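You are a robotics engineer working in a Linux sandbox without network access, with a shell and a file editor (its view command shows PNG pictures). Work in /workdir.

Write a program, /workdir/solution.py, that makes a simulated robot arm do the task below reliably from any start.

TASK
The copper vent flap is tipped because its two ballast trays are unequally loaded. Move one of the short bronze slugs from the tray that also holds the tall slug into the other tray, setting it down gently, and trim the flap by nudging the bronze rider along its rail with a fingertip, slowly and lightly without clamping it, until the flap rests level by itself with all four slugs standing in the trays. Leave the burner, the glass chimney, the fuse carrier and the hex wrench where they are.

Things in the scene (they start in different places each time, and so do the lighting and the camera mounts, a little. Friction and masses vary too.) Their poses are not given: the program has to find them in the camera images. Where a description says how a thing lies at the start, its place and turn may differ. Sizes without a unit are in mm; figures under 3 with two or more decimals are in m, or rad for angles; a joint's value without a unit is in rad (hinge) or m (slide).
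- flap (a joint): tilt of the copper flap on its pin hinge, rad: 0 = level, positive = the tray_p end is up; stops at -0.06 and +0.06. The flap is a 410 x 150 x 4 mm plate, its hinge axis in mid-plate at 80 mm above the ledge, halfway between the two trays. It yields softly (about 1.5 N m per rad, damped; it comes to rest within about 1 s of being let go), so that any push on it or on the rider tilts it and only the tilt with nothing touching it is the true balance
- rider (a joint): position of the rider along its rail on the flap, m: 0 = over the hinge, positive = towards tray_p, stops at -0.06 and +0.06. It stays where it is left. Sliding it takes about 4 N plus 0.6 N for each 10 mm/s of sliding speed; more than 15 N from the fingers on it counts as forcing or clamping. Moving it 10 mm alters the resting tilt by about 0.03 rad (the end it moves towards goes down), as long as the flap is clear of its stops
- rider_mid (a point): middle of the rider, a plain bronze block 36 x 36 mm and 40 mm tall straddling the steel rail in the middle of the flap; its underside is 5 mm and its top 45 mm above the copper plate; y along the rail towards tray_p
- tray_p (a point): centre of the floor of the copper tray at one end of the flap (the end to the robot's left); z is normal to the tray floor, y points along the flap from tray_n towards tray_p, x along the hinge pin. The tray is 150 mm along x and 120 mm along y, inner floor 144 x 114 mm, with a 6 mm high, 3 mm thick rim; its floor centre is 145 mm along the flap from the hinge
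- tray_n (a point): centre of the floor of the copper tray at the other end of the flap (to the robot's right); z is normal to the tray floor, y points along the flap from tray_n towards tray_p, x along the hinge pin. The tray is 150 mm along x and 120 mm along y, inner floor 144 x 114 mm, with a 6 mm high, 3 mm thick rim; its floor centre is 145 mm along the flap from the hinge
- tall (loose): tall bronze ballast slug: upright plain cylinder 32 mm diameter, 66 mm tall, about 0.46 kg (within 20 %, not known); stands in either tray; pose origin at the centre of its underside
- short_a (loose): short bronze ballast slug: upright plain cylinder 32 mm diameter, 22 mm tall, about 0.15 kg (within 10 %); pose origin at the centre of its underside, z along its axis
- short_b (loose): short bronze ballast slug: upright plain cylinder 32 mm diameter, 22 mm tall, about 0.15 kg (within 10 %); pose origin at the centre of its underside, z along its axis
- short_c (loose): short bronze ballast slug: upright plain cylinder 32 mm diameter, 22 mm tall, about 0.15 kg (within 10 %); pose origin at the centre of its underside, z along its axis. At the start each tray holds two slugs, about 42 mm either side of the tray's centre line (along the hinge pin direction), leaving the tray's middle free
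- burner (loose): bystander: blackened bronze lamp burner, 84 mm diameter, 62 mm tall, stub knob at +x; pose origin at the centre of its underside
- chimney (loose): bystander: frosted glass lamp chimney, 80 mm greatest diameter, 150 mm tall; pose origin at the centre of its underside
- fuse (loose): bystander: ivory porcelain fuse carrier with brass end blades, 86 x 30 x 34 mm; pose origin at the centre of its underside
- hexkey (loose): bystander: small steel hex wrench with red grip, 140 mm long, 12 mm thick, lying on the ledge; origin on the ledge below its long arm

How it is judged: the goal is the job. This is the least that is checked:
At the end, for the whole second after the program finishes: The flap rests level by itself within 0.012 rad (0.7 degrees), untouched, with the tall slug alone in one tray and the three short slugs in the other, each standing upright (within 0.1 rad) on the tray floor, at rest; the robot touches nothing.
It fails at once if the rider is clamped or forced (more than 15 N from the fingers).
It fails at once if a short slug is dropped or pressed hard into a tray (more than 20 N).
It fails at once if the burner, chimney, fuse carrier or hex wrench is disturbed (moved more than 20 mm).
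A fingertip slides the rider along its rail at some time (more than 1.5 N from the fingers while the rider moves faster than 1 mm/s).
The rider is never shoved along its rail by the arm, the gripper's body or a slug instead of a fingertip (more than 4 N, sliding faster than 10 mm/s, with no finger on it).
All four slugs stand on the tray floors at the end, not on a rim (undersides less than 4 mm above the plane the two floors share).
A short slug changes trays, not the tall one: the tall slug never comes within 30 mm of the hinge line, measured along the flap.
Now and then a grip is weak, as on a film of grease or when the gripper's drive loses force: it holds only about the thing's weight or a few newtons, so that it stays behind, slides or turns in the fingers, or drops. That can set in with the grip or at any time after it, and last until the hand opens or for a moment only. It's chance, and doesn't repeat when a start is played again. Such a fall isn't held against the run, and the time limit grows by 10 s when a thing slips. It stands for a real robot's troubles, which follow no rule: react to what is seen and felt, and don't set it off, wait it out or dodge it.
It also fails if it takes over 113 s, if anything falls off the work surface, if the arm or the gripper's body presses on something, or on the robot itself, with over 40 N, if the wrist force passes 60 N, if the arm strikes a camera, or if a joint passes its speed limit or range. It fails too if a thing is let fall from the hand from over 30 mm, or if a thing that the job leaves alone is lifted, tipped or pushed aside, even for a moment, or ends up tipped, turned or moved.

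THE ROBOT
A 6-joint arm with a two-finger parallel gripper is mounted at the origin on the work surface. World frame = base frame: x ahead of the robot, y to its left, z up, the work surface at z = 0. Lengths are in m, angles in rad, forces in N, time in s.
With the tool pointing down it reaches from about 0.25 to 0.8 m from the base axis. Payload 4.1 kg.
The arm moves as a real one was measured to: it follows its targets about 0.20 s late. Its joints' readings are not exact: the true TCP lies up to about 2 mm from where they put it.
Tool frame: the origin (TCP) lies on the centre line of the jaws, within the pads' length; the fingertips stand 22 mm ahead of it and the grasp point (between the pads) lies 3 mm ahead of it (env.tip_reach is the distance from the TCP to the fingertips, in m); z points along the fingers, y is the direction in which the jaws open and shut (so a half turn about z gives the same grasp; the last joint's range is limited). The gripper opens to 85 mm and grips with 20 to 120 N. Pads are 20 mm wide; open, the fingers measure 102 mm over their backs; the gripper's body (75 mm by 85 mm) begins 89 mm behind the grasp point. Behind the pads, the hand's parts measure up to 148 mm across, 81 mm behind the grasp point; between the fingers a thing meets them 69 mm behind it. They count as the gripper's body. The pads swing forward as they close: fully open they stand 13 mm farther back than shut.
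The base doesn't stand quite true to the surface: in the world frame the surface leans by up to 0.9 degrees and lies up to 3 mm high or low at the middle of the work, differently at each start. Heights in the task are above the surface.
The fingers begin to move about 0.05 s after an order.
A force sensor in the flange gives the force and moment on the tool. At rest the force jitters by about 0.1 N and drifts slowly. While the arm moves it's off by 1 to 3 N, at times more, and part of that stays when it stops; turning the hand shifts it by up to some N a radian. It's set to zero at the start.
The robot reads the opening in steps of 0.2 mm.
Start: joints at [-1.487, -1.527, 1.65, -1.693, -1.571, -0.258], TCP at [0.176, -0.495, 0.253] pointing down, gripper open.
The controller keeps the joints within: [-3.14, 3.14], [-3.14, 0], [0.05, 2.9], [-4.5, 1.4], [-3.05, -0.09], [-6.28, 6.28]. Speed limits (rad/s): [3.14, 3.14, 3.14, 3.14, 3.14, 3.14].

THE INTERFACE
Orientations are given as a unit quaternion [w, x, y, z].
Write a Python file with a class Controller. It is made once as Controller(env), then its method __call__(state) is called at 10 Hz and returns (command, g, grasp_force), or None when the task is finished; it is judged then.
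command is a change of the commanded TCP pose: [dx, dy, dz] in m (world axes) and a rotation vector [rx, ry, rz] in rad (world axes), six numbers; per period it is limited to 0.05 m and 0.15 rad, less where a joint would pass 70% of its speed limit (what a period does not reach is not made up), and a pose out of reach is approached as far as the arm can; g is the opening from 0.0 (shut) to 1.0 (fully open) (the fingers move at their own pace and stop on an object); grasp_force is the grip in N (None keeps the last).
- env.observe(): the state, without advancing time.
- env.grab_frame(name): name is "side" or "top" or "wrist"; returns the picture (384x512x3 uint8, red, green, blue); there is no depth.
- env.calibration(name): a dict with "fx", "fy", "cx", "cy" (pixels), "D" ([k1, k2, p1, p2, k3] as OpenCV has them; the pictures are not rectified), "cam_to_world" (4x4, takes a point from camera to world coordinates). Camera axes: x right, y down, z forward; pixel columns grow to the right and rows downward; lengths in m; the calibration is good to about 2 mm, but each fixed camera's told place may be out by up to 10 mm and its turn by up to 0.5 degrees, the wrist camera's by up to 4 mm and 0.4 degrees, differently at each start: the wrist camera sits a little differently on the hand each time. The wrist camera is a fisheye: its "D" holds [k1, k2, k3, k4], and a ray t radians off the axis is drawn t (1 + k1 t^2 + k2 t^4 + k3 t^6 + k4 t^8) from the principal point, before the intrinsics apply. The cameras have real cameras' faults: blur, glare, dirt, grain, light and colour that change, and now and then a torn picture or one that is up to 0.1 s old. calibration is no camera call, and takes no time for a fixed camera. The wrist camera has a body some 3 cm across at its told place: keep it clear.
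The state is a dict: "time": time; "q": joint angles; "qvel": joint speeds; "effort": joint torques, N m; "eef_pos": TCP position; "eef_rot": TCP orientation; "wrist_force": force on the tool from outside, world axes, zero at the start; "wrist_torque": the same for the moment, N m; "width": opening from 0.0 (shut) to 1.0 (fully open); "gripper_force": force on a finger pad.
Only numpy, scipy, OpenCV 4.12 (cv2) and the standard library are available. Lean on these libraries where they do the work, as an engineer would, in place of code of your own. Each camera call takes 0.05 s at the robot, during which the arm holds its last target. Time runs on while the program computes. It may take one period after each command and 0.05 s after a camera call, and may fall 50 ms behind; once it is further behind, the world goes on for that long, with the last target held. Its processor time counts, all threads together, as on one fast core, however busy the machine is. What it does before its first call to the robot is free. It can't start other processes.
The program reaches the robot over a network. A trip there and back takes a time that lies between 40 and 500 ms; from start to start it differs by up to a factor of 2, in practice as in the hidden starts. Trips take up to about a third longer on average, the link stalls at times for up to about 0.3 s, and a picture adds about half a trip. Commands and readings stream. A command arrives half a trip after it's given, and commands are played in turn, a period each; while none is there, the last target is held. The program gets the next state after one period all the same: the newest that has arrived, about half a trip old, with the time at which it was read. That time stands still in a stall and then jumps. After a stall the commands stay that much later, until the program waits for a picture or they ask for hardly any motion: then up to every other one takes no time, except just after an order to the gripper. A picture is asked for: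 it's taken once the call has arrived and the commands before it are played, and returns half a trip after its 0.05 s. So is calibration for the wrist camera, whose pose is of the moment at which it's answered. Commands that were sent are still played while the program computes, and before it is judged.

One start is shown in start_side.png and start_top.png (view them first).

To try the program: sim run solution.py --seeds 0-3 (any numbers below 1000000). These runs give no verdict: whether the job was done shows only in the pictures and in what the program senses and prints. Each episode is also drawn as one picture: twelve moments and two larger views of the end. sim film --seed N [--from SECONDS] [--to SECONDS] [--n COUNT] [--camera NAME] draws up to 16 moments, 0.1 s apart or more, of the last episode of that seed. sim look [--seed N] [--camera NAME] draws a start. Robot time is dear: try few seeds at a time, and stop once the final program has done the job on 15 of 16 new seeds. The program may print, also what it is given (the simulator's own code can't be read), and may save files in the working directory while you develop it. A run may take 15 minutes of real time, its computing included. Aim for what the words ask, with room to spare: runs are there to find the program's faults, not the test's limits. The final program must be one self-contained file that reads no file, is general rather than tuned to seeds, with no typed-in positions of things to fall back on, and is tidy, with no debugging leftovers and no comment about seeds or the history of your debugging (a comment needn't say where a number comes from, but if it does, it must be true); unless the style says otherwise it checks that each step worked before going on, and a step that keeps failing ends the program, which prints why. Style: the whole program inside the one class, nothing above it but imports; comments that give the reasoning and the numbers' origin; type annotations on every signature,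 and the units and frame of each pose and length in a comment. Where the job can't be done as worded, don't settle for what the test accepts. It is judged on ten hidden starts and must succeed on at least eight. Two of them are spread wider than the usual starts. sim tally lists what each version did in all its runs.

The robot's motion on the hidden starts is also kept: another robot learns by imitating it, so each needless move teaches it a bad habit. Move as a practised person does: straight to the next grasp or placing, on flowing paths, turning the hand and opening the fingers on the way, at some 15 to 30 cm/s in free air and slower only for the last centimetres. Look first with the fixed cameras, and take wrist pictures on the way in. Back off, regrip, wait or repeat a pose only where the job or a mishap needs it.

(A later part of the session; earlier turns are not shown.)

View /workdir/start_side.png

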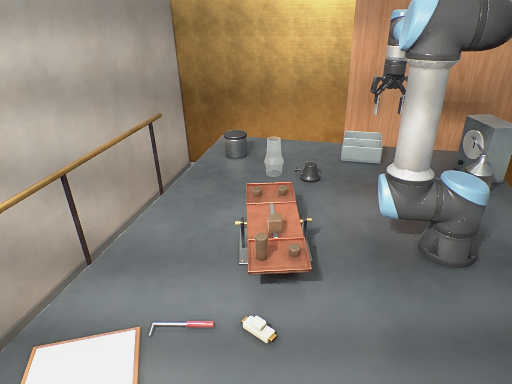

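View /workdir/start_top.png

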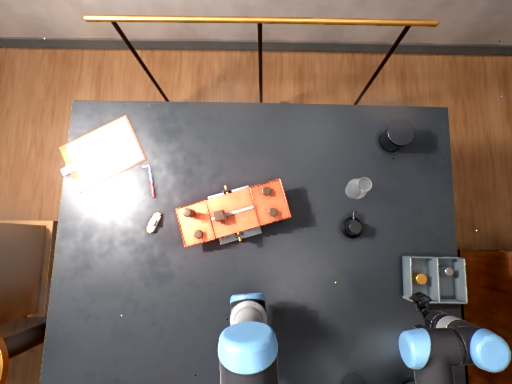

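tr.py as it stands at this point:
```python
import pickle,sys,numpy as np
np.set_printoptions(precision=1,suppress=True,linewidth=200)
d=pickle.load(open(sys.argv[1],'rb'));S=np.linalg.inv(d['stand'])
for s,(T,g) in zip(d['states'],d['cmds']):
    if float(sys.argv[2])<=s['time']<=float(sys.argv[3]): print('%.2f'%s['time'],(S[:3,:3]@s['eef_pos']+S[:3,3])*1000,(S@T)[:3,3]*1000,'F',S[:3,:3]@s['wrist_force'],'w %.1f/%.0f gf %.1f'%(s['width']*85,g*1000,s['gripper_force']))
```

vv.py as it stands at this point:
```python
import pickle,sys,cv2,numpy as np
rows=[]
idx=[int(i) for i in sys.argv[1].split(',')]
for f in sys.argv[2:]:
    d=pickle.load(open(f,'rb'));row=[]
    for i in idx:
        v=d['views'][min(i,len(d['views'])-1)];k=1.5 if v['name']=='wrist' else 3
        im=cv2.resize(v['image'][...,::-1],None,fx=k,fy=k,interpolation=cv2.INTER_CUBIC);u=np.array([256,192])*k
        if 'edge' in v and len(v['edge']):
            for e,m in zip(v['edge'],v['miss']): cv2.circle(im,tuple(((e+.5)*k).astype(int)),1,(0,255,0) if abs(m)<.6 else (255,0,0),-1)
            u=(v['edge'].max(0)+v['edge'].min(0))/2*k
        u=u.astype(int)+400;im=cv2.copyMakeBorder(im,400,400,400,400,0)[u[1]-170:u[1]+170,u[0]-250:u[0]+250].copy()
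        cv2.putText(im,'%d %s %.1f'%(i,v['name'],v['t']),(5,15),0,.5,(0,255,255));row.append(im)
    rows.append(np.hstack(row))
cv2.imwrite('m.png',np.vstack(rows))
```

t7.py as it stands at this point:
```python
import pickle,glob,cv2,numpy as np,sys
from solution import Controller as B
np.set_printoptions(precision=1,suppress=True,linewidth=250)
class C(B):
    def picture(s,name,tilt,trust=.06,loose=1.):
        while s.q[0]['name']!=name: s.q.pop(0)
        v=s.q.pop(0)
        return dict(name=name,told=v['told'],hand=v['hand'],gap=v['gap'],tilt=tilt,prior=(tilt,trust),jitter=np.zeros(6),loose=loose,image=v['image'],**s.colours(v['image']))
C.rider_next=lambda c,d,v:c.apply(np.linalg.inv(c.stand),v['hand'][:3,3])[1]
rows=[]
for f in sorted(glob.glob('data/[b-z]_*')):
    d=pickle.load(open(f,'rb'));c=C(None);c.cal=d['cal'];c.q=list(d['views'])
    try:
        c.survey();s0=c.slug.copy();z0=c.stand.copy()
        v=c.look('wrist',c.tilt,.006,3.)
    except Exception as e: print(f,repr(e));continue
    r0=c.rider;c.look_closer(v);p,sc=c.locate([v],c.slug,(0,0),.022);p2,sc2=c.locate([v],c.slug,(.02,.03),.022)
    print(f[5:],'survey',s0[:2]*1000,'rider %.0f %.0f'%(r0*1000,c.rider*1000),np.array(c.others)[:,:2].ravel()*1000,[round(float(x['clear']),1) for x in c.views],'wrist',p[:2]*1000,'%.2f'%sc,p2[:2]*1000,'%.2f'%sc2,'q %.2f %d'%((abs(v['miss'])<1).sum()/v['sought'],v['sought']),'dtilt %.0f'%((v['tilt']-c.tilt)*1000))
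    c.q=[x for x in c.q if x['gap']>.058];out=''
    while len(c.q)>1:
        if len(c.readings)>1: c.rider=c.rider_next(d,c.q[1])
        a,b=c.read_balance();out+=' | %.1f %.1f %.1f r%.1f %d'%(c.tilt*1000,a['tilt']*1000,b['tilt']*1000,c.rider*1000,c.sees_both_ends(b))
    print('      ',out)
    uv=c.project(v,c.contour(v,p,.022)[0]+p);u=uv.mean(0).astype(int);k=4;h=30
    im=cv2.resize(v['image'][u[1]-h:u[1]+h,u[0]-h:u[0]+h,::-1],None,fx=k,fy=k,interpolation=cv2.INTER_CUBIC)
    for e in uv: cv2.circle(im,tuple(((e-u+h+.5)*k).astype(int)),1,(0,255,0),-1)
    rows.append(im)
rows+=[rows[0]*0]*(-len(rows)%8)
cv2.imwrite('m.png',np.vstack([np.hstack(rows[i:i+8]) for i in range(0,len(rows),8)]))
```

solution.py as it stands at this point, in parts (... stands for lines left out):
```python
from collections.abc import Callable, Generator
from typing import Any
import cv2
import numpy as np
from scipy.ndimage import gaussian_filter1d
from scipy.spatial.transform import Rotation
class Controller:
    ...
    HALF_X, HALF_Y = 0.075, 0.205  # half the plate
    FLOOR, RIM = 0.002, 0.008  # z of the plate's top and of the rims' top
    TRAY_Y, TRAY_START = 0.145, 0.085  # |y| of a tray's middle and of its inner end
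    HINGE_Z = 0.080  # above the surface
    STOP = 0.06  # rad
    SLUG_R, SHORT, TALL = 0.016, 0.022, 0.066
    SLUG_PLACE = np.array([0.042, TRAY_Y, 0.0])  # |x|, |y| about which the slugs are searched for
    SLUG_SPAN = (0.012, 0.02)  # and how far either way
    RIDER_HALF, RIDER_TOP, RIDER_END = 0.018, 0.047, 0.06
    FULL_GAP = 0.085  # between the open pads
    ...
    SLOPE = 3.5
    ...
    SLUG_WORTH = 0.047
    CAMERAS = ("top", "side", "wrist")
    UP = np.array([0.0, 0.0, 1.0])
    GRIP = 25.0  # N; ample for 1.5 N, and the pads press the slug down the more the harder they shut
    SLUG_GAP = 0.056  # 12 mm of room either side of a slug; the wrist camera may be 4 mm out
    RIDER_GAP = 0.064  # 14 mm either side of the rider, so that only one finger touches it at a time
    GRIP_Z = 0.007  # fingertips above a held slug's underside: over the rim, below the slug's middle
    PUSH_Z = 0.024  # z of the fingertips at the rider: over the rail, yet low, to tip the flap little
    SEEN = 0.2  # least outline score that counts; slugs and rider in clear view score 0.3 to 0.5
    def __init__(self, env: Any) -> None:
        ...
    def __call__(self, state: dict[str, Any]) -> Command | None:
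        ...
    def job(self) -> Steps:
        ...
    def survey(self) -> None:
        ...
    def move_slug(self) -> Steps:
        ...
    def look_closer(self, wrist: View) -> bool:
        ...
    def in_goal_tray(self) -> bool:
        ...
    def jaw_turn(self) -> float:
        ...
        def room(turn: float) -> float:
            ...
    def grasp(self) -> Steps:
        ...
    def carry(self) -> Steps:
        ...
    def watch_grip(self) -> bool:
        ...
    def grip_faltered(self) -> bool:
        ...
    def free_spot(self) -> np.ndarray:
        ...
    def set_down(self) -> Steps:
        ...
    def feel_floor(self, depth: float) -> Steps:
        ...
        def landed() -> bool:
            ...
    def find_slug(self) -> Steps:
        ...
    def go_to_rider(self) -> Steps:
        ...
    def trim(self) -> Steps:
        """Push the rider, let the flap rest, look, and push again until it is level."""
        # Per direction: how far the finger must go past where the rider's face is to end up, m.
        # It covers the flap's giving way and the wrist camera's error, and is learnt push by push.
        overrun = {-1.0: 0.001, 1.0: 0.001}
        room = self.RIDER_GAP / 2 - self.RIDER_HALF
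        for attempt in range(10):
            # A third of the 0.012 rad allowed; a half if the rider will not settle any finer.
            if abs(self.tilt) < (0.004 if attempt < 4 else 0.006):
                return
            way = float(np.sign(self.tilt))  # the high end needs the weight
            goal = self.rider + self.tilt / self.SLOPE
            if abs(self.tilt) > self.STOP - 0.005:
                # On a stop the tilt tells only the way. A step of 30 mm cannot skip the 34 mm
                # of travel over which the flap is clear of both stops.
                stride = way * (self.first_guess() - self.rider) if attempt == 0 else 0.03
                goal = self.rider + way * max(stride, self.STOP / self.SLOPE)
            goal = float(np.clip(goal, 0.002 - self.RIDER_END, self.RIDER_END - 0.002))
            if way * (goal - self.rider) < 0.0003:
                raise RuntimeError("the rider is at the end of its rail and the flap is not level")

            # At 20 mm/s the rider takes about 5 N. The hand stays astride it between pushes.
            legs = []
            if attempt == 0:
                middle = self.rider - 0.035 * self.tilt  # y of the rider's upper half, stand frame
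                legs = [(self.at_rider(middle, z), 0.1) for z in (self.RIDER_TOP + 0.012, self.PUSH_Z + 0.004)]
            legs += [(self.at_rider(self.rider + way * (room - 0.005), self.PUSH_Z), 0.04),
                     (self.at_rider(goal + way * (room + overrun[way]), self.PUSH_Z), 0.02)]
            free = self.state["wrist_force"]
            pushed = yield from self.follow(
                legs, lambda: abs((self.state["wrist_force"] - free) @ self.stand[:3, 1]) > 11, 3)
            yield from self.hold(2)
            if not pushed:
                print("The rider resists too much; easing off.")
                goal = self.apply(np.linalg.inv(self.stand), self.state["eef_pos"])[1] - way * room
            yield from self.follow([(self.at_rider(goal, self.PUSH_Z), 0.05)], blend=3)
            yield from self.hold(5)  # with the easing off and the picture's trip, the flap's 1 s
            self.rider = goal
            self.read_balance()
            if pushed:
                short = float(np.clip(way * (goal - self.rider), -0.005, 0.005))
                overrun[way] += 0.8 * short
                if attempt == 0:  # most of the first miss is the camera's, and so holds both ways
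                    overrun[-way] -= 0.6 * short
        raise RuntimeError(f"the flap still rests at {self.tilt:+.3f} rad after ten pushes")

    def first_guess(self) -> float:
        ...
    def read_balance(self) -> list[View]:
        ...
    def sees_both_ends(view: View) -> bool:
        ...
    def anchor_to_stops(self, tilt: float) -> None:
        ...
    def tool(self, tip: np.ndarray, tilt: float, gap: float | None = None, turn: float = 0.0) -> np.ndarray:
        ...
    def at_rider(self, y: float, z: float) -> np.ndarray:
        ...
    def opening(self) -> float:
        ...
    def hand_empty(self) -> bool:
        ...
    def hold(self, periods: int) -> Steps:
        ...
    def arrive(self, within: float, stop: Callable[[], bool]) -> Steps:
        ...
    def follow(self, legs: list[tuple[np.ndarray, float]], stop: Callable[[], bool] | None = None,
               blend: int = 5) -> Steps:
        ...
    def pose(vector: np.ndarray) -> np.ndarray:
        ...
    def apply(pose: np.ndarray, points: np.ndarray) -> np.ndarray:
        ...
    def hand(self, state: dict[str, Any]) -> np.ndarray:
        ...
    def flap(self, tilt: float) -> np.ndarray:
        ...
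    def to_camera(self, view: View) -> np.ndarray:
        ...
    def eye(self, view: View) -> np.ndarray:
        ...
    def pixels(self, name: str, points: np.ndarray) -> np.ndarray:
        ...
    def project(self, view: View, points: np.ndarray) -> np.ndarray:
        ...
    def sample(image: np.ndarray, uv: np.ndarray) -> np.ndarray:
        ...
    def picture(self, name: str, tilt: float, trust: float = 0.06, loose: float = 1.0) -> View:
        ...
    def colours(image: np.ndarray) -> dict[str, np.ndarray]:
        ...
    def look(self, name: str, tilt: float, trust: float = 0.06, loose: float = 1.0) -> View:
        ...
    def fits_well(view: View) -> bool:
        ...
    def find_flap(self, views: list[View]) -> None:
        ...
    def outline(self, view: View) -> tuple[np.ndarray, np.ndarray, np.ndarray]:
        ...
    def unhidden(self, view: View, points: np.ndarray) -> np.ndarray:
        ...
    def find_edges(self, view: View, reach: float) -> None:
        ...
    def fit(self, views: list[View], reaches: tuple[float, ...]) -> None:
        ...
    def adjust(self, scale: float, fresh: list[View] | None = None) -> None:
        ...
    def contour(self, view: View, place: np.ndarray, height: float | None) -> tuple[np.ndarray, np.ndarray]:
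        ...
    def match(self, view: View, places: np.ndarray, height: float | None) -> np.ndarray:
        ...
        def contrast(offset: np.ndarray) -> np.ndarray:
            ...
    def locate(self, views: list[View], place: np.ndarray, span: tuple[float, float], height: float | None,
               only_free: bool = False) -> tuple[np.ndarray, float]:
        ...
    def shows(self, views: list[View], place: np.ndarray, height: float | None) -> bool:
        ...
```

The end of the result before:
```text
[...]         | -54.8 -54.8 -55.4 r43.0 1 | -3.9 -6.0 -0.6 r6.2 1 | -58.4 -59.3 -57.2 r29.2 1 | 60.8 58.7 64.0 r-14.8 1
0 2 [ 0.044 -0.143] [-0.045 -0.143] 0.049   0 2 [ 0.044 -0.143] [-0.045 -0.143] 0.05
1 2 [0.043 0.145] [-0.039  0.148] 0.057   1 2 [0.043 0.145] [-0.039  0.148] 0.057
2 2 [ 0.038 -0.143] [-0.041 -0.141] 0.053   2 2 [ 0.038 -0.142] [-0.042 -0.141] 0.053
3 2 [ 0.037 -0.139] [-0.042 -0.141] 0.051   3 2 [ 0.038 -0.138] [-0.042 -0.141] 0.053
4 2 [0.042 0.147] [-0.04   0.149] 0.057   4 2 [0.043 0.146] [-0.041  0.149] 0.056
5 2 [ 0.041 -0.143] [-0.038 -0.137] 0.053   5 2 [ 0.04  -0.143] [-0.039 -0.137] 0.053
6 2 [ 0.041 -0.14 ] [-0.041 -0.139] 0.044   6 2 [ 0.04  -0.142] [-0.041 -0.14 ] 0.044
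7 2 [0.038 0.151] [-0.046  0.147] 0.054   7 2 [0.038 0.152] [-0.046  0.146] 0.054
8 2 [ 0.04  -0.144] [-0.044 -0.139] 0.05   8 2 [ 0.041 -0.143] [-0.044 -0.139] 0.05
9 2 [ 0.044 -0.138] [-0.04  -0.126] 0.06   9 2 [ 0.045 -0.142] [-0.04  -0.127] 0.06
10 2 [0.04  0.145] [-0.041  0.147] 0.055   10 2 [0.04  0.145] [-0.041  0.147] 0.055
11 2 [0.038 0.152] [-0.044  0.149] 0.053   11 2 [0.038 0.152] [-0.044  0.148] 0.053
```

```bash
cd /workdir; python3 - <<'E'
s=open('/workdir/solution.py').read()
def rep(a,b):
    global s
    assert s.count(a)==1,(s.count(a),a); s=s.replace(a,b)
rep("overrun = {-1.0: 0.001, 1.0: 0.001}","overrun = {-1.0: 0.002, 1.0: 0.002}")
rep('''                short = float(np.clip(way * (goal - self.rider), -0.005, 0.005))
''','''                # A flap still tipped against the push gave way less than a level one will: by about
                # 2 mm at the finger when it is on the stop.
                short = float(np.clip(way * (goal - self.rider + 0.035 * self.tilt), -0.005, 0.005))
''')
open('/workdir/solution.py','w').write(s)
E
python3 dev.py e; sim run run_dev.py --seeds 23-24 | grep -v drawn;  sim run run_dev.py --seeds 18 | grep -v drawn; sim run run_dev.py --seeds 28-32 | grep -v drawn; awk 'length>115' solution.py
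```

```text
seed 23: ran (26.73 s, 0.22 s of it while the program computed)
  peaks (forces smoothed over 0.04 s; joint_speed as a share of its limit): {'wrist_N': 8.41, 'joint_speed': 0.22}
  printed:
    0.0 survey [ 0.5355 -0.0752] yaw -0.28 tall [0.0403 0.1493] rider 0.0537
    11.8 set_down True tilt -0.0596 grip [ 0.0295 24.6587] [ 0.0295 24.8315]
    13.6   shows None [0.3354 0.4213]
    13.6 read -60.8 side -60.8 wrist -61.4 rider 50.7 exp 54.3
    13.6   shows 0.022 [0.3685 0.4203]
    19.7 read -25.9 side -25.9 wrist -23.2 rider 0.0 exp 0.0
    23.2 read -1.9 side -1.9 wrist 0.5 rider -7.4 exp -7.4
    Done: the flap rests at -0.0019 rad.
    data/e_39.67_-0.18.pk
seed 24: ran (24.52 s, 0.33 s of it while the program computed)
  peaks (forces smoothed over 0.04 s; joint_speed as a share of its limit): {'wrist_N': 19.06, 'joint_speed': 0.2}
  printed:
    0.0 survey [0.4714 0.0616] yaw 0.00 tall [ 0.0383 -0.137 ] rider 0.048
    10.8 set_down True tilt -0.0204 grip [ 0.0295 24.7565] [ 0.0295 24.8199]
    12.1   shows None [0.2857 0.4607]
    12.1 read -57.5 side -57.5 wrist -57.6 rider 46.3 exp 46.7
    12.1   shows 0.022 [0.3917 0.2202]
    18.1 read -12.2 side -12.2 wrist -10.9 rider -3.2 exp -6.5
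    21.1 read -3.9 side -3.9 wrist -2.2 rider -6.7 exp -6.7
    Done: the flap rests at -0.0039 rad.
    data/e_38.97_-0.51.pk
2 run
seed 18: ran (26.59 s, 0.29 s of it while the program computed)
  peaks (forces smoothed over 0.04 s; joint_speed as a share of its limit): {'wrist_N': 8.0, 'joint_speed': 0.23}
  printed:
    0.0 survey [0.6007 0.0863] yaw -0.30 tall [0.043  0.1477] rider 0.053
    12.1 set_down True tilt -0.0595 grip [ 0.0295 24.8335] [ 0.0295 24.9269]
    13.8   shows None [0.3354 0.3879]
    13.8 read -58.9 side -58.9 wrist -60.7 rider 48.3 exp 50.7
    13.8   shows 0.022 [0.345  0.3136]
    19.8 read 11.2 side 11.7 wrist 10.3 rider 0.7 exp 0.0
    23.1 read -3.7 side -4.2 wrist -2.9 rider 4.5 exp 3.8
    Done: the flap rests at -0.0037 rad.
    data/e_38.74_-3.32.pk
1 run
seed 28: ran (31.97 s, 0.29 s of it while the program computed)
  peaks (forces smoothed over 0.04 s; joint_speed as a share of its limit): {'wrist_N': 8.96, 'joint_speed': 0.22}
  printed:
    0.0 survey [0.5848 0.0433] yaw -0.33 tall [0.037 0.147] rider 0.052
    12.2 set_down True tilt -0.0595 grip [ 0.0297 24.6413] [ 0.0297 24.854 ]
    13.9   shows None [0.3288 0.3926]
    13.9 read -59.5 side -59.5 wrist -59.9 rider 46.3 exp 49.0
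    13.9   shows 0.022 [0.3806 0.2981]
    19.8 read 58.3 side 58.3 wrist 59.6 rider 3.3 exp 0.0
    24.5 read -42.6 side -41.2 wrist -44.6 rider 35.0 exp 33.3
    28.4 read -3.0 side -3.1 wrist -2.8 rider 22.8 exp 22.8
    Done: the flap rests at -0.0030 rad.
    data/e_40.04_-1.86.pk
seed 29: ran (25.84 s, 0.3 s of it while the program computed)
  peaks (forces smoothed over 0.04 s; joint_speed as a share of its limit): {'wrist_N': 8.0, 'joint_speed': 0.22}
  printed:
    0.0 survey [ 0.5688 -0.0578] yaw -0.16 tall [0.038  0.1437] rider 0.0483
    11.7 set_down True tilt -0.06 grip [ 0.0295 24.8081] [ 0.0295 24.9173]
    13.4   shows None [0.3206 0.3778]
    13.4 read -60.4 side -60.4 wrist -61.3 rider 46.0 exp 46.3
    13.4   shows 0.022 [0.2802 0.3865]
    19.1 read -8.9 side -9.2 wrist -8.4 rider 1.3 exp 0.0
    22.4 read -0.5 side -0.5 wrist -0.5 rider -2.2 exp -1.2
    Done: the flap rests at -0.0005 rad.
    data/e_41.81_-1.10.pk
seed 30: ran (26.21 s, 0.34 s of it while the program computed)
  peaks (forces smoothed over 0.04 s; joint_speed as a share of its limit): {'wrist_N': 8.96, 'joint_speed': 0.18}
  printed:
    0.0 survey [0.5745 0.03  ] yaw 0.07 tall [ 0.038 -0.141] rider 0.0517
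    10.7 set_down True tilt -0.0158 grip [ 0.0295 24.7772] [ 0.0295 24.9035]
    12.0   shows None [0.3115 0.3541]
    12.0 read -51.3 side -51.3 wrist -52.4 rider 49.7 exp 49.7
    12.0   shows 0.022 [0.4002 0.3995]
    16.0 read -56.3 side -55.0 wrist -58.2 rider 31.0 exp 35.0
    20.2 read -8.4 side -8.5 wrist -8.2 rider 0.3 exp 1.0
    23.1 read 0.4 side 0.5 wrist 0.3 rider -1.7 exp -2.0
    Done: the flap rests at +0.0004 rad.
    data/e_37.89_-2.43.pk
seed 31: ran (24.78 s, 0.28 s of it while the program computed)
  peaks (forces smoothed over 0.04 s; joint_speed as a share of its limit): {'wrist_N': 8.2, 'joint_speed': 0.23}
  printed:
    0.0 survey [ 0.5504 -0.0908] yaw -0.02 tall [0.041 0.143] rider 0.0447
    11.0 set_down True tilt -0.0596 grip [ 0.0295 24.6084] [ 0.0295 24.842 ]
    12.7   shows None [0.2907 0.4375]
    12.7 read -61.4 side -61.4 wrist -61.9 rider 43.0 exp 45.7
    12.7   shows 0.022 [0.3143 0.4224]
    18.1 read 37.2 side 36.3 wrist 38.6 rider -2.0 exp 0.0
    21.6 read -2.1 side -3.9 wrist 0.6 rider 8.3 exp 8.6
    Done: the flap rests at -0.0021 rad.
    data/e_37.60_-0.74.pk
seed 32: ran (23.67 s, 0.33 s of it while the program computed)
  peaks (forces smoothed over 0.04 s; joint_speed as a share of its limit): {'wrist_N': 8.04, 'joint_speed': 0.2}
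  printed:
    0.0 survey [0.5905 0.1092] yaw -0.13 tall [ 0.0437 -0.1383] rider 0.044
    10.8 set_down True tilt 0.0281 grip [ 0.0295 24.7262] [ 0.0295 24.832 ]
    12.1   shows None [0.3854 0.4511]
    12.1 read -57.0 side -57.0 wrist -56.8 rider 41.7 exp 40.0
    12.1   shows 0.022 [0.4172 0.4581]
    17.4 read -11.2 side -12.4 wrist -9.5 rider 3.4 exp 2.7
    20.4 read -1.5 side -3.2 wrist 1.0 rider 0.8 exp 0.2
    Done: the flap rests at -0.0015 rad.
    data/e_39.85_-1.29.pk
5 run
        self.slug, *self.others = (self.locate(self.views, np.sign(p) * self.SLUG_PLACE, self.SLUG_SPAN, self.SHORT)[0]
            balls = np.r_[balls, [(p[0], p[1], z, r) for p, top, r in things for z in np.arange(top, 0.005, -0.012)]]
```

```bash
cd /workdir; python3 tr.py data/e_38.97*.pk 3.5 16; python3 vv.py 2,3,4,6 data/e_38.97*.pk data/e_37.89*pk
```

View /workdir/m.png

```text
3.50 [ -69.4 -176.5  115.4] [ -49.1 -141.6  109.6] F [-0.9 -2.9 -0.7] w 56.1/56 gf 0.0
3.60 [ -60.7 -161.6  112.9] [ -49.1 -141.6  109.6] F [ 0.6 -3.1  0.2] w 56.1/56 gf 0.0
3.70 [ -54.8 -151.6  111.3] [ -49.  -141.7  108.3] F [-0.  -1.2 -1.2] w 56.1/56 gf 0.0
4.17 [ -49.2 -141.7  109.6] [ -48.5 -141.8  103.3] F [-0.2 -2.9 -0.5] w 56.1/56 gf 0.0
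4.29 [ -49.1 -141.7  109.6] [ -47.7 -142.2   93.3] F [ 0.1 -3.1 -0.3] w 56.1/56 gf 0.0
4.41 [ -49.1 -141.6  109.6] [ -46.5 -142.7   79.5] F [ 0.3 -2.9 -0.3] w 56.1/56 gf 0.0
4.48 [ -49.1 -141.7  109.4] [ -45.2 -143.2   64.8] F [-0.1 -3.4 -0.5] w 56.1/56 gf 0.0
4.60 [ -48.8 -141.7  107.4] [ -44.2 -143.5   51.7] F [-0.1 -3.  -0.1] w 56.1/56 gf 0.0
4.71 [ -48.2 -142.   101.7] [ -43.5 -143.6   41.5] F [-0.1 -1.5  0.2] w 56.1/56 gf 0.0
4.80 [ -47.4 -142.3   93.4] [ -43.3 -143.4   33.9] F [ 0.2 -2.2  0.9] w 56.1/56 gf 0.0
4.91 [ -46.2 -142.8   80.4] [ -43.3 -143.1   28.3] F [-0.1 -2.3 -0.8] w 56.1/56 gf 0.0
5.00 [ -45.2 -143.2   68.3] [ -43.3 -142.9   24.6] F [ 1.5 -2.4  0.7] w 56.1/56 gf 0.0
5.09 [ -44.4 -143.5   56.8] [ -43.3 -142.8   22.7] F [ 0.4 -2.  -0.3] w 56.1/56 gf 0.0
5.17 [ -43.9 -143.5   48.6] [ -43.3 -142.7   22.2] F [-0.2 -2.5 -0.5] w 56.1/56 gf 0.0
5.30 [ -43.5 -143.4   37.1] [ -43.3 -142.7   22.2] F [ 0.9 -1.8 -0.1] w 56.1/56 gf 0.0
5.40 [ -43.4 -143.2   30.9] [ -43.3 -142.7   22.2] F [ 1.  -3.3 -0.4] w 56.1/45 gf 0.0
5.50 [ -43.3 -143.    26.7] [ -43.3 -142.7   22.2] F [-0.  -1.9 -0.5] w 56.1/37 gf 0.0
5.58 [ -43.4 -142.8   24.5] [ -43.3 -142.7   22.2] F [ 0.4 -2.4 -0.9] w 56.1/33 gf 0.0
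5.68 [ -43.4 -142.8   23.1] [ -43.3 -142.7   22.2] F [ 0.7 -2.1  0.1] w 56.1/30 gf 0.0
5.81 [ -43.3 -142.7   22.5] [ -43.3 -142.7   22.2] F [ 0.6 -2.6 -0. ] w 42.7/27 gf 0.0
5.90 [ -43.3 -142.7   22.3] [ -43.3 -142.7   22.2] F [ 0.1 -2.  -0. ] w 35.6/0 gf 0.0
5.99 [ -43.3 -142.7   22.3] [ -43.3 -142.7   22.2] F [ 0.3 -2.9 -0.1] w 32.5/0 gf 0.0
6.11 [ -43.1 -142.9   22.5] [ -43.3 -142.8   23. ] F [-0.3 -3.2  6. ] w 29.5/0 gf 24.8
6.17 [ -43.1 -142.9   22.5] [ -43.3 -143.    26.2] F [-0.7 -3.1  5.4] w 29.5/0 gf 24.8
6.30 [ -43.1 -142.9   22.5] [ -43.3 -143.3   32.5] F [-0.6 -3.4  5.3] w 29.5/0 gf 24.8
6.40 [ -43.1 -142.9   22.5] [ -43.3 -141.8   40.4] F [-0.7 -3.4  5.1] w 29.5/0 gf 24.8
6.51 [ -43.3 -142.8   22.6] [ -43.5 -135.4   47.2] F [ 0.2 -3.1 -1.1] w 29.5/0 gf 24.8
6.60 [ -43.4 -142.8   23.6] [ -44.  -122.5   51.4] F [ 1.  -2.8 -2.2] w 29.5/0 gf 24.8
6.70 [ -43.4 -142.9   26.7] [ -44.7 -104.9   53.6] F [ 0.8 -2.2 -2.7] w 29.5/0 gf 24.8
6.78 [ -43.4 -142.8   30.5] [-45.2 -85.9  54.9] F [ 0.5 -2.7 -2.7] w 29.5/0 gf 24.8
6.89 [ -43.4 -140.7   38.1] [-45.6 -66.7  55.7] F [ 1.5 -4.1 -2.9] w 29.5/0 gf 24.8
7.00 [ -43.5 -134.    44.6] [-45.8 -47.6  56.1] F [-0.4 -3.  -1.5] w 29.5/0 gf 24.8
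7.11 [ -43.8 -121.5   49.4] [-45.9 -28.4  56.2] F [ 0.7 -2.7  0. ] w 29.5/0 gf 24.8
7.20 [ -44.2 -107.3   52.1] [-46.   -9.3  56.4] F [ 1.2 -3.4 -1.1] w 29.5/0 gf 24.8
7.30 [-44.6 -89.7  53.9] [-46.    9.8  57.4] F [ 1.5 -3.2 -1.9] w 29.5/0 gf 24.8
7.41 [-45.  -69.6  55.1] [-46.1  28.7  59.7] F [-0.3 -3.1 -2. ] w 29.5/0 gf 24.8
7.49 [-45.1 -53.8  55.6] [-46.1  47.4  63.3] F [-0.3 -3.1 -1.9] w 29.5/0 gf 24.8
7.60 [-45.3 -33.2  56. ] [-45.4  65.5  67.4] F [-0.7 -3.1 -1.1] w 29.5/0 gf 24.8
7.70 [-45.4 -14.1  56.5] [-42.5  82.   70.5] F [ 0.5 -3.4 -0.7] w 29.5/0 gf 24.8
7.81 [-45.5   6.4  57.7] [-36.4  96.5  72.2] F [-0.8 -2.  -1.4] w 29.5/0 gf 24.8
7.91 [-45.6  25.3  59.9] [-28.  109.2  72.6] F [ 0.6 -3.3 -1.4] w 29.5/0 gf 24.8
7.98 [-45.5  39.2  62.3] [-18.7 121.4  72.6] F [-0.5 -2.1 -1. ] w 29.5/0 gf 24.8
8.10 [-44.3  60.1  66.3] [-10.1 132.6  72.6] F [ 1.6 -2.  -1.6] w 29.5/0 gf 24.8
8.19 [-41.7  75.3  69. ] [ -3.9 140.7  72.6] F [ 0.2 -3.3 -1. ] w 29.5/0 gf 24.8
8.28 [-37.6  87.9  70.8] [ -0.8 144.7  72.6] F [-0.9 -2.5 -2.4] w 29.5/0 gf 24.8
8.41 [-28.1 106.   72.2] [  0.  145.7  72.6] F [-0.4 -3.8 -2.4] w 29.5/0 gf 24.8
8.50 [-20.6 117.3  72.5] [  0.1 145.7  70.7] F [ 0.1 -1.4 -2.5] w 29.5/0 gf 24.8
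9.35 [ -0.1 145.7  72.5] [  0.2 145.5  64.9] F [ 0.3 -2.4 -0.9] w 29.5/0 gf 24.8
9.45 [ -0.1 145.7  72.5] [  0.4 145.3  57.3] F [ 0.4 -2.4 -1.1] w 29.5/0 gf 24.8
9.52 [ -0.  145.7  72.5] [  0.6 145.1  49.6] F [ 0.3 -2.5 -0.9] w 29.5/0 gf 24.8
9.62 [  0.  145.7  71.8] [  0.8 144.8  42.2] F [ 0.5 -2.5 -0.8] w 29.5/0 gf 24.8
9.75 [  0.2 145.6  67.9] [  0.9 144.7  36.1] F [-0.6 -2.4 -0.5] w 29.5/0 gf 24.8
9.84 [  0.3 145.4  62.8] [  1.  144.6  32.3] F [ 0.5 -2.2 -1.5] w 29.5/0 gf 24.8
9.93 [  0.4 145.3  56.6] [  0.9 144.5  29.4] F [ 0.3 -2.1 -0.9] w 29.5/0 gf 24.8
10.04 [  0.6 145.   49. ] [  0.9 144.5  26.5] F [ 0.5 -1.3 -1.1] w 29.5/0 gf 24.8
10.12 [  0.7 144.9  44.4] [  0.9 144.5  24.3] F [ 1.2 -2.7 -1.3] w 29.5/0 gf 24.8
10.23 [  0.8 144.7  38.1] [  0.9 144.4  23.6] F [-0.6 -2.3 -0.3] w 29.5/0 gf 24.8
10.34 [  0.8 144.6  33.5] [  0.9 144.4  23.6] F [-0.  -2.  -1.2] w 29.5/0 gf 24.8
10.44 [  0.9 144.6  30.1] [  0.9 144.4  23.6] F [ 0.1 -2.7 -0.7] w 29.5/0 gf 24.8
10.54 [  0.9 144.5  27.3] [  0.9 144.4  23.6] F [ 0.2 -3.1 -0.9] w 29.5/56 gf 24.9
10.63 [  0.9 144.5  25.5] [  0.9 144.4  23.6] F [-1.4 -2.1 10.8] w 29.5/56 gf 25.7
10.73 [  1.6 144.6  25.3] [  0.9 144.4  23.6] F [-2.  -1.8 18. ] w 29.5/56 gf 26.3
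10.84 [  1.7 144.6  25.1] [  0.9 144.4  24.8] F [ 1.9 -1.   2.4] w 32.0/64 gf 0.2
10.94 [  0.9 144.5  23.8] [  0.9 144.4  29.6] F [ 1.3 -2.3  0.1] w 46.7/64 gf 0.0
11.04 [  0.9 144.4  23.7] [  1.  144.4  39.1] F [ 1.  -2.   0.4] w 55.9/64 gf 0.0
11.14 [  0.9 144.4  23.7] [  1.1 144.   51.9] F [ 1.2 -2.   0.9] w 58.5/64 gf 0.0
11.24 [  0.9 144.4  24. ] [  1.1 141.5  64.4] F [ 0.7 -2.   0. ] w 64.0/64 gf 0.0
11.35 [  0.8 144.4  26.3] [  1.2 133.8  73.3] F [ 0.5 -3.  -0.5] w 64.0/64 gf 0.0
11.42 [  0.9 144.4  29.4] [  1.1 120.2  78. ] F [ 0.3 -2.2 -1.2] w 64.0/64 gf 0.0
11.54 [  1.  144.3  39.6] [  1.1 102.5  79.8] F [ 0.4 -3.1 -1. ] w 64.0/64 gf 0.0
11.62 [  1.2 143.6  48.7] [ 1.  83.5 80.7] F [-0.5 -1.6 -1. ] w 64.0/64 gf 0.0
11.74 [  1.4 139.8  61.4] [ 0.9 66.  81.5] F [ 0.5 -2.2  0.2] w 64.0/64 gf 0.0
11.81 [  1.4 135.1  67.4] [ 0.8 53.4 82.2] F [ 1.2 -3.1 -0.6] w 64.0/64 gf 0.0
11.94 [  1.5 119.5  75.3] [ 0.8 47.  82.5] F [ 0.8 -1.9  0.6] w 64.0/64 gf 0.0
12.01 [  1.4 109.2  77.5] [ 0.8 45.4 82.5] F [ 0.6 -1.4 -0. ] w 64.0/64 gf 0.0
12.14 [ 1.4 86.4 80.1] [ 0.8 46.  80.1] F [ 0.1 -2.4 -0.5] w 64.0/64 gf 0.0
12.98 [ 0.8 45.5 82.5] [ 0.6 47.1 72.9] F [ 0.9 -2.2 -0.3] w 64.0/64 gf 0.0
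13.08 [ 0.8 45.5 82.5] [ 0.5 47.6 63. ] F [ 0.7 -2.2 -0.4] w 64.0/64 gf 0.0
13.20 [ 0.8 45.5 82.5] [ 0.5 47.6 53.2] F [ 1.1 -2.1 -0.3] w 64.0/64 gf 0.0
13.32 [ 0.9 45.8 81. ] [ 0.5 46.7 45.5] F [ 0.4 -2.4  0.4] w 64.0/64 gf 0.0
13.41 [ 0.8 46.3 77.2] [ 0.5 43.9 42. ] F [ 0.7 -2.4  0.9] w 64.0/64 gf 0.0
13.51 [ 0.8 47.  70.2] [ 0.5 40.2 40.6] F [ 0.9 -2.   0.4] w 64.0/64 gf 0.0
13.62 [ 0.7 47.3 60.9] [ 0.5 36.9 39.7] F [-0.3 -2.3  0.2] w 64.0/64 gf 0.0
13.71 [ 0.6 47.1 53.4] [ 0.5 34.5 39.3] F [ 0.4 -2.4 -0.7] w 64.0/64 gf 0.0
13.80 [ 0.5 46.2 48.1] [ 0.5 32.5 39.3] F [ 0.9 -2.8  1.5] w 64.0/64 gf 0.0
13.91 [ 0.5 43.8 43.9] [ 0.5 30.5 39.3] F [-0.1 -2.6  0.8] w 64.0/64 gf 0.0
14.01 [ 0.5 40.9 41.7] [ 0.5 28.6 39.3] F [-0.2 -2.1  0.4] w 64.0/64 gf 0.0
14.11 [ 0.5 37.9 40.4] [ 0.5 26.6 39.3] F [ 0.3 -2.6  0.3] w 64.0/64 gf 0.0
14.21 [ 0.5 35.4 39.8] [ 0.5 24.6 39.3] F [ 1.  -1.9 -0.7] w 64.0/64 gf 0.0
14.30 [ 0.5 33.4 39.5] [ 0.5 22.6 39.3] F [ 1.1 -0.9 -0.5] w 64.0/64 gf 0.0
14.42 [ 0.5 30.9 39.4] [ 0.5 20.6 39.3] F [ 1.4 -0.9  0.1] w 64.0/64 gf 0.0
14.49 [ 0.5 29.8 39.4] [ 0.5 18.6 39.3] F [1.1 3.6 0.8] w 64.0/64 gf 2.6
14.62 [ 0.5 27.5 39.4] [ 0.5 16.6 39.3] F [0.3 3.4 1.9] w 64.0/64 gf 2.8
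14.70 [ 0.5 25.8 39.5] [ 0.5 14.6 39.3] F [-0.4  4.3  3.5] w 64.0/64 gf 2.8
14.81 [ 0.5 23.7 39.5] [ 0.5 12.6 39.3] F [-1.1  4.2  4.9] w 64.0/64 gf 2.9
14.91 [ 0.5 21.7 39.6] [ 0.5 10.6 39.3] F [-0.1  4.   5.6] w 64.0/64 gf 2.9
15.02 [ 0.6 19.6 39.6] [ 0.5  8.6 39.3] F [-1.1  4.3  5. ] w 64.0/64 gf 2.9
15.11 [ 0.6 17.7 39.6] [ 0.5  6.7 39.3] F [0.  4.2 5.2] w 64.0/64 gf 2.9
15.21 [ 0.6 15.8 39.6] [ 0.5  4.7 39.3] F [-0.   3.7  5.4] w 64.0/64 gf 2.9
15.28 [ 0.6 14.4 39.6] [ 0.5  2.7 39.3] F [0.  4.4 6. ] w 64.0/64 gf 2.9
15.41 [ 0.6 11.8 39.6] [ 0.5  0.7 39.3] F [-0.4  3.7  4.9] w 64.0/64 gf 2.9
15.51 [ 0.6  9.8 39.6] [ 0.5 -1.3 39.3] F [-0.1  4.3  5. ] w 64.0/64 gf 2.9
15.61 [ 0.7  7.8 39.6] [ 0.5 -3.3 39.3] F [0.2 4.1 5.2] w 64.0/64 gf 2.9
15.71 [ 0.7  5.8 39.6] [ 0.5 -5.3 39.3] F [-0.2  3.8  4.8] w 64.0/64 gf 2.9
15.81 [ 0.7  3.8 39.6] [ 0.5 -7.3 39.3] F [-0.6  3.6  5.5] w 64.0/64 gf 2.9
15.91 [ 0.7  1.8 39.6] [ 0.5 -9.3 39.3] F [-0.3  3.2  5.2] w 64.0/64 gf 2.8
```

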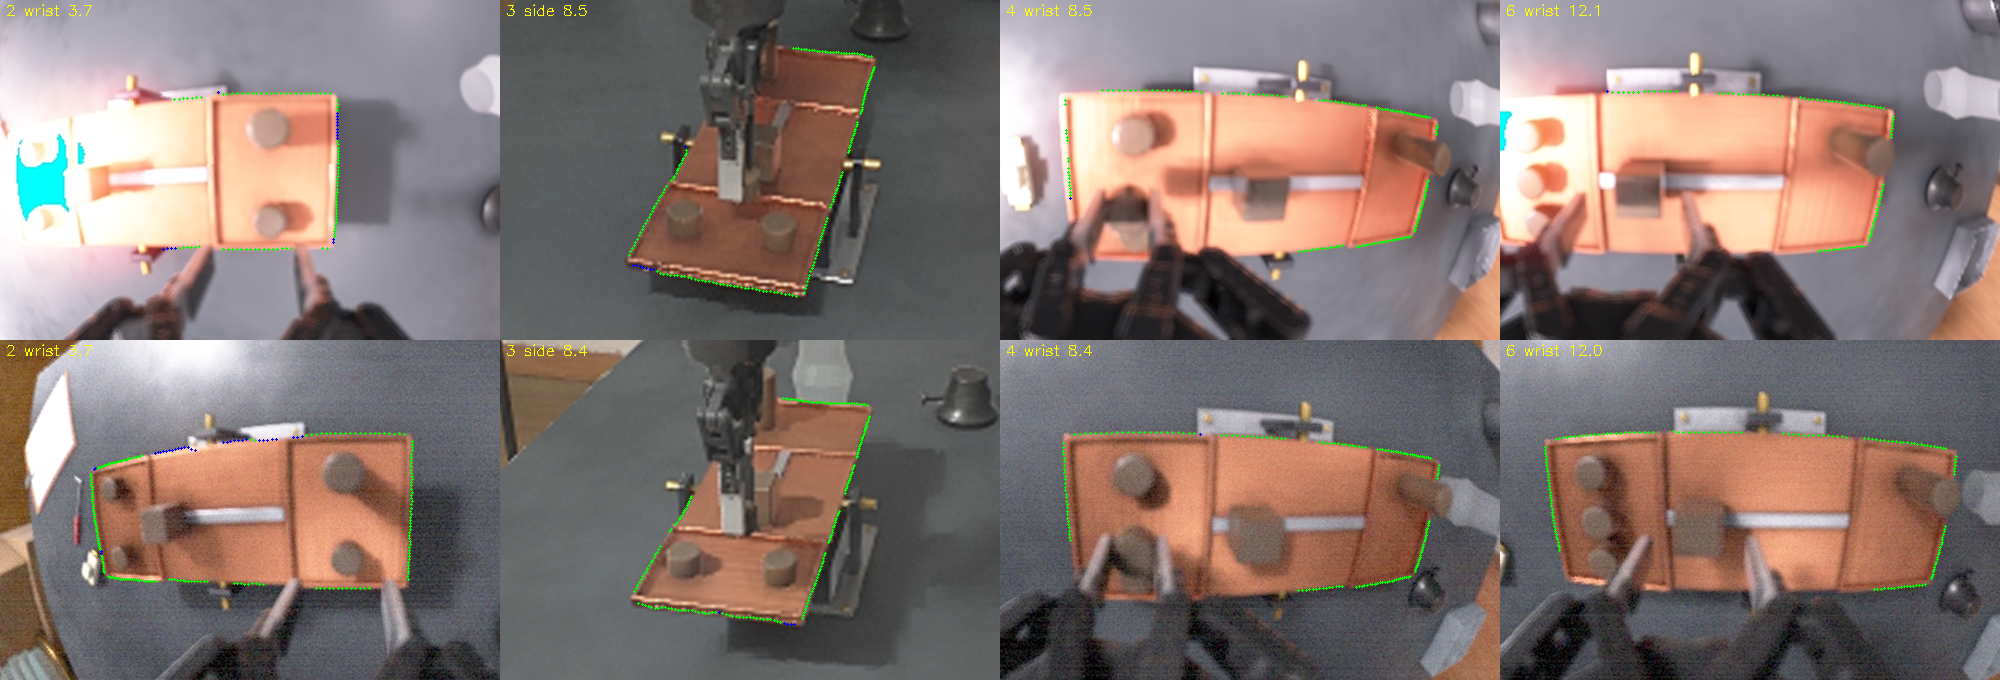

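```bash
cd /workdir; cat > t8.py <<'E'
exec(open('t7.py').read().split('C.rider_next')[0])
for f in sorted(glob.glob('data/[b-z]_*')):
    d=pickle.load(open(f,'rb'));c=C(None);c.cal=d['cal'];c.q=list(d['views'])
    c.survey();v=c.look('wrist',c.tilt,.006,3.);c.look_closer(v)
    S=d['states'];held=[s for s in S if 28<s['width']*85<31 and s['gripper_force']>15]
    if not held: continue
    g=held[0];t0=c.tilt;L=[c.stand[2,1]]
    dest=[s for s in held if c.apply(np.linalg.inv(c.stand),s['eef_pos'])[1]*c.goal_side>.13]
    hit=[s for s in dest if s['wrist_force'][2]-dest[0]['wrist_force'][2]>3.5]
    z=lambda s,t:c.apply(np.linalg.inv(c.flap(t)),s['eef_pos'])[2]*1000
    out=[];z0=z(g,t0)
    c.q=[x for x in c.q if x['gap']<.04 or x['gap']>.058]
    for n in ('side','wrist'):
        if c.q and c.q[0]['gap']<.04 and c.q[0]['name']==n:
            x=c.look(n,0.) if n=='side' else c.look(n,x['tilt'],.006,3.);L.append(c.stand[2,1])
            if hit: out+=[n,round(z(hit[0],-c.goal_side*.06)-z0,1),round(z(hit[0],-c.goal_side*.06)-z(g,t0),1)]
    print(f[5:],'side',c.goal_side,'lean mrad',np.array(L+[d['stand'][2,1]])*1000,out)
E
python3 t8.py
```

```text
b_36.62_-3.76.pk side -1 lean mrad [6.  5.2 3. ] ['side', np.float64(14.3), np.float64(14.2)]
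b_37.86_-1.45.pk side -1 lean mrad [ -5.3  -6.6 -14.8] ['side', np.float64(16.3), np.float64(15.9)]
b_40.66_-0.42.pk side 1 lean mrad [ -7.6  -7.2  -8.6 -10.9] []
b_41.94_-0.44.pk side 1 lean mrad [ 0.4 -0.6 -2.9 -8. ] ['side', np.float64(0.1), np.float64(0.3), 'wrist', np.float64(-0.4), np.float64(0.9)]
b_42.97_-2.88.pk side 1 lean mrad [-0.3 -1.  -4.  -5.8] []
b_43.10_-3.17.pk side -1 lean mrad [ 1.2  0.5 -8.1] ['side', np.float64(16.1), np.float64(16.0)]
c_38.64_0.35.pk side -1 lean mrad [-6.7 -6.7 -9.9] []
c_38.74_-2.33.pk side -1 lean mrad [7.3 7.1 5. ] []
c_39.19_-2.75.pk side -1 lean mrad [-5.6 -6.2 -8.7] []
c_40.31_-0.24.pk side -1 lean mrad [-2.8 -2.6 -9.2] ['side', np.float64(16.8), np.float64(16.7)]
c_41.27_-1.38.pk side -1 lean mrad [ 4.   2.8 -1.6] ['side', np.float64(13.7), np.float64(13.4)]
c_42.62_-1.90.pk side -1 lean mrad [-0.6 -0.8 -5.8] ['side', np.float64(13.8), np.float64(13.8)]
d_38.17_-0.61.pk side -1 lean mrad [ 1.9  0.7 -8.3] ['side', np.float64(14.2), np.float64(13.8)]
d_38.74_-3.32.pk side -1 lean mrad [4.5 4.8 0.7] ['side', np.float64(15.6), np.float64(15.8)]
d_39.03_-2.12.pk side -1 lean mrad [-0.9 -0.9 -4.9] ['side', np.float64(15.6), np.float64(15.6)]
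d_39.67_-0.18.pk side -1 lean mrad [ -6.2  -7.6 -13.2] ['side', np.float64(15.0), np.float64(14.6)]
d_40.18_-2.20.pk side 1 lean mrad [-4.7 -4.4 -7.  -7.8] ['side', np.float64(-0.3), np.float64(-0.4), 'wrist', np.float64(-0.4), np.float64(0.3)]
d_40.24_1.59.pk side 1 lean mrad [-11.5 -11.7 -16.1] []
d_40.61_-2.73.pk side -1 lean mrad [6.2 6.2 3. ] []
d_41.70_0.66.pk side -1 lean mrad [-3.2 -3.4 -7.8] ['side', np.float64(16.1), np.float64(16.1)]
d_42.93_1.25.pk side 1 lean mrad [-12.3 -13.8 -18.5] []
e_37.60_-0.74.pk side -1 lean mrad [-4.7 -5.2 -8.1] []
e_37.89_-2.43.pk side 1 lean mrad [ -9.   -9.2 -10.6 -11.3] []
e_38.74_-3.32.pk side -1 lean mrad [4.1 4.5 0. ] ['side', np.float64(16.6), np.float64(16.8)]
e_38.97_-0.51.pk side 1 lean mrad [4.5 4.4 3.6 0.8] ['side', np.float64(2.2), np.float64(2.2), 'wrist', np.float64(3.6), np.float64(2.7)]
e_39.67_-0.18.pk side -1 lean mrad [ -6.7  -8.1 -14.3] ['side', np.float64(15.0), np.float64(14.6)]
e_39.85_-1.29.pk side 1 lean mrad [-1.7 -2.8 -6.6] []
e_40.04_-1.86.pk side -1 lean mrad [-0.5 -1.5 -2.4] []
e_41.81_-1.10.pk side -1 lean mrad [-11.8 -13.5 -18.2] ['side', np.float64(16.9), np.float64(16.4)]
```

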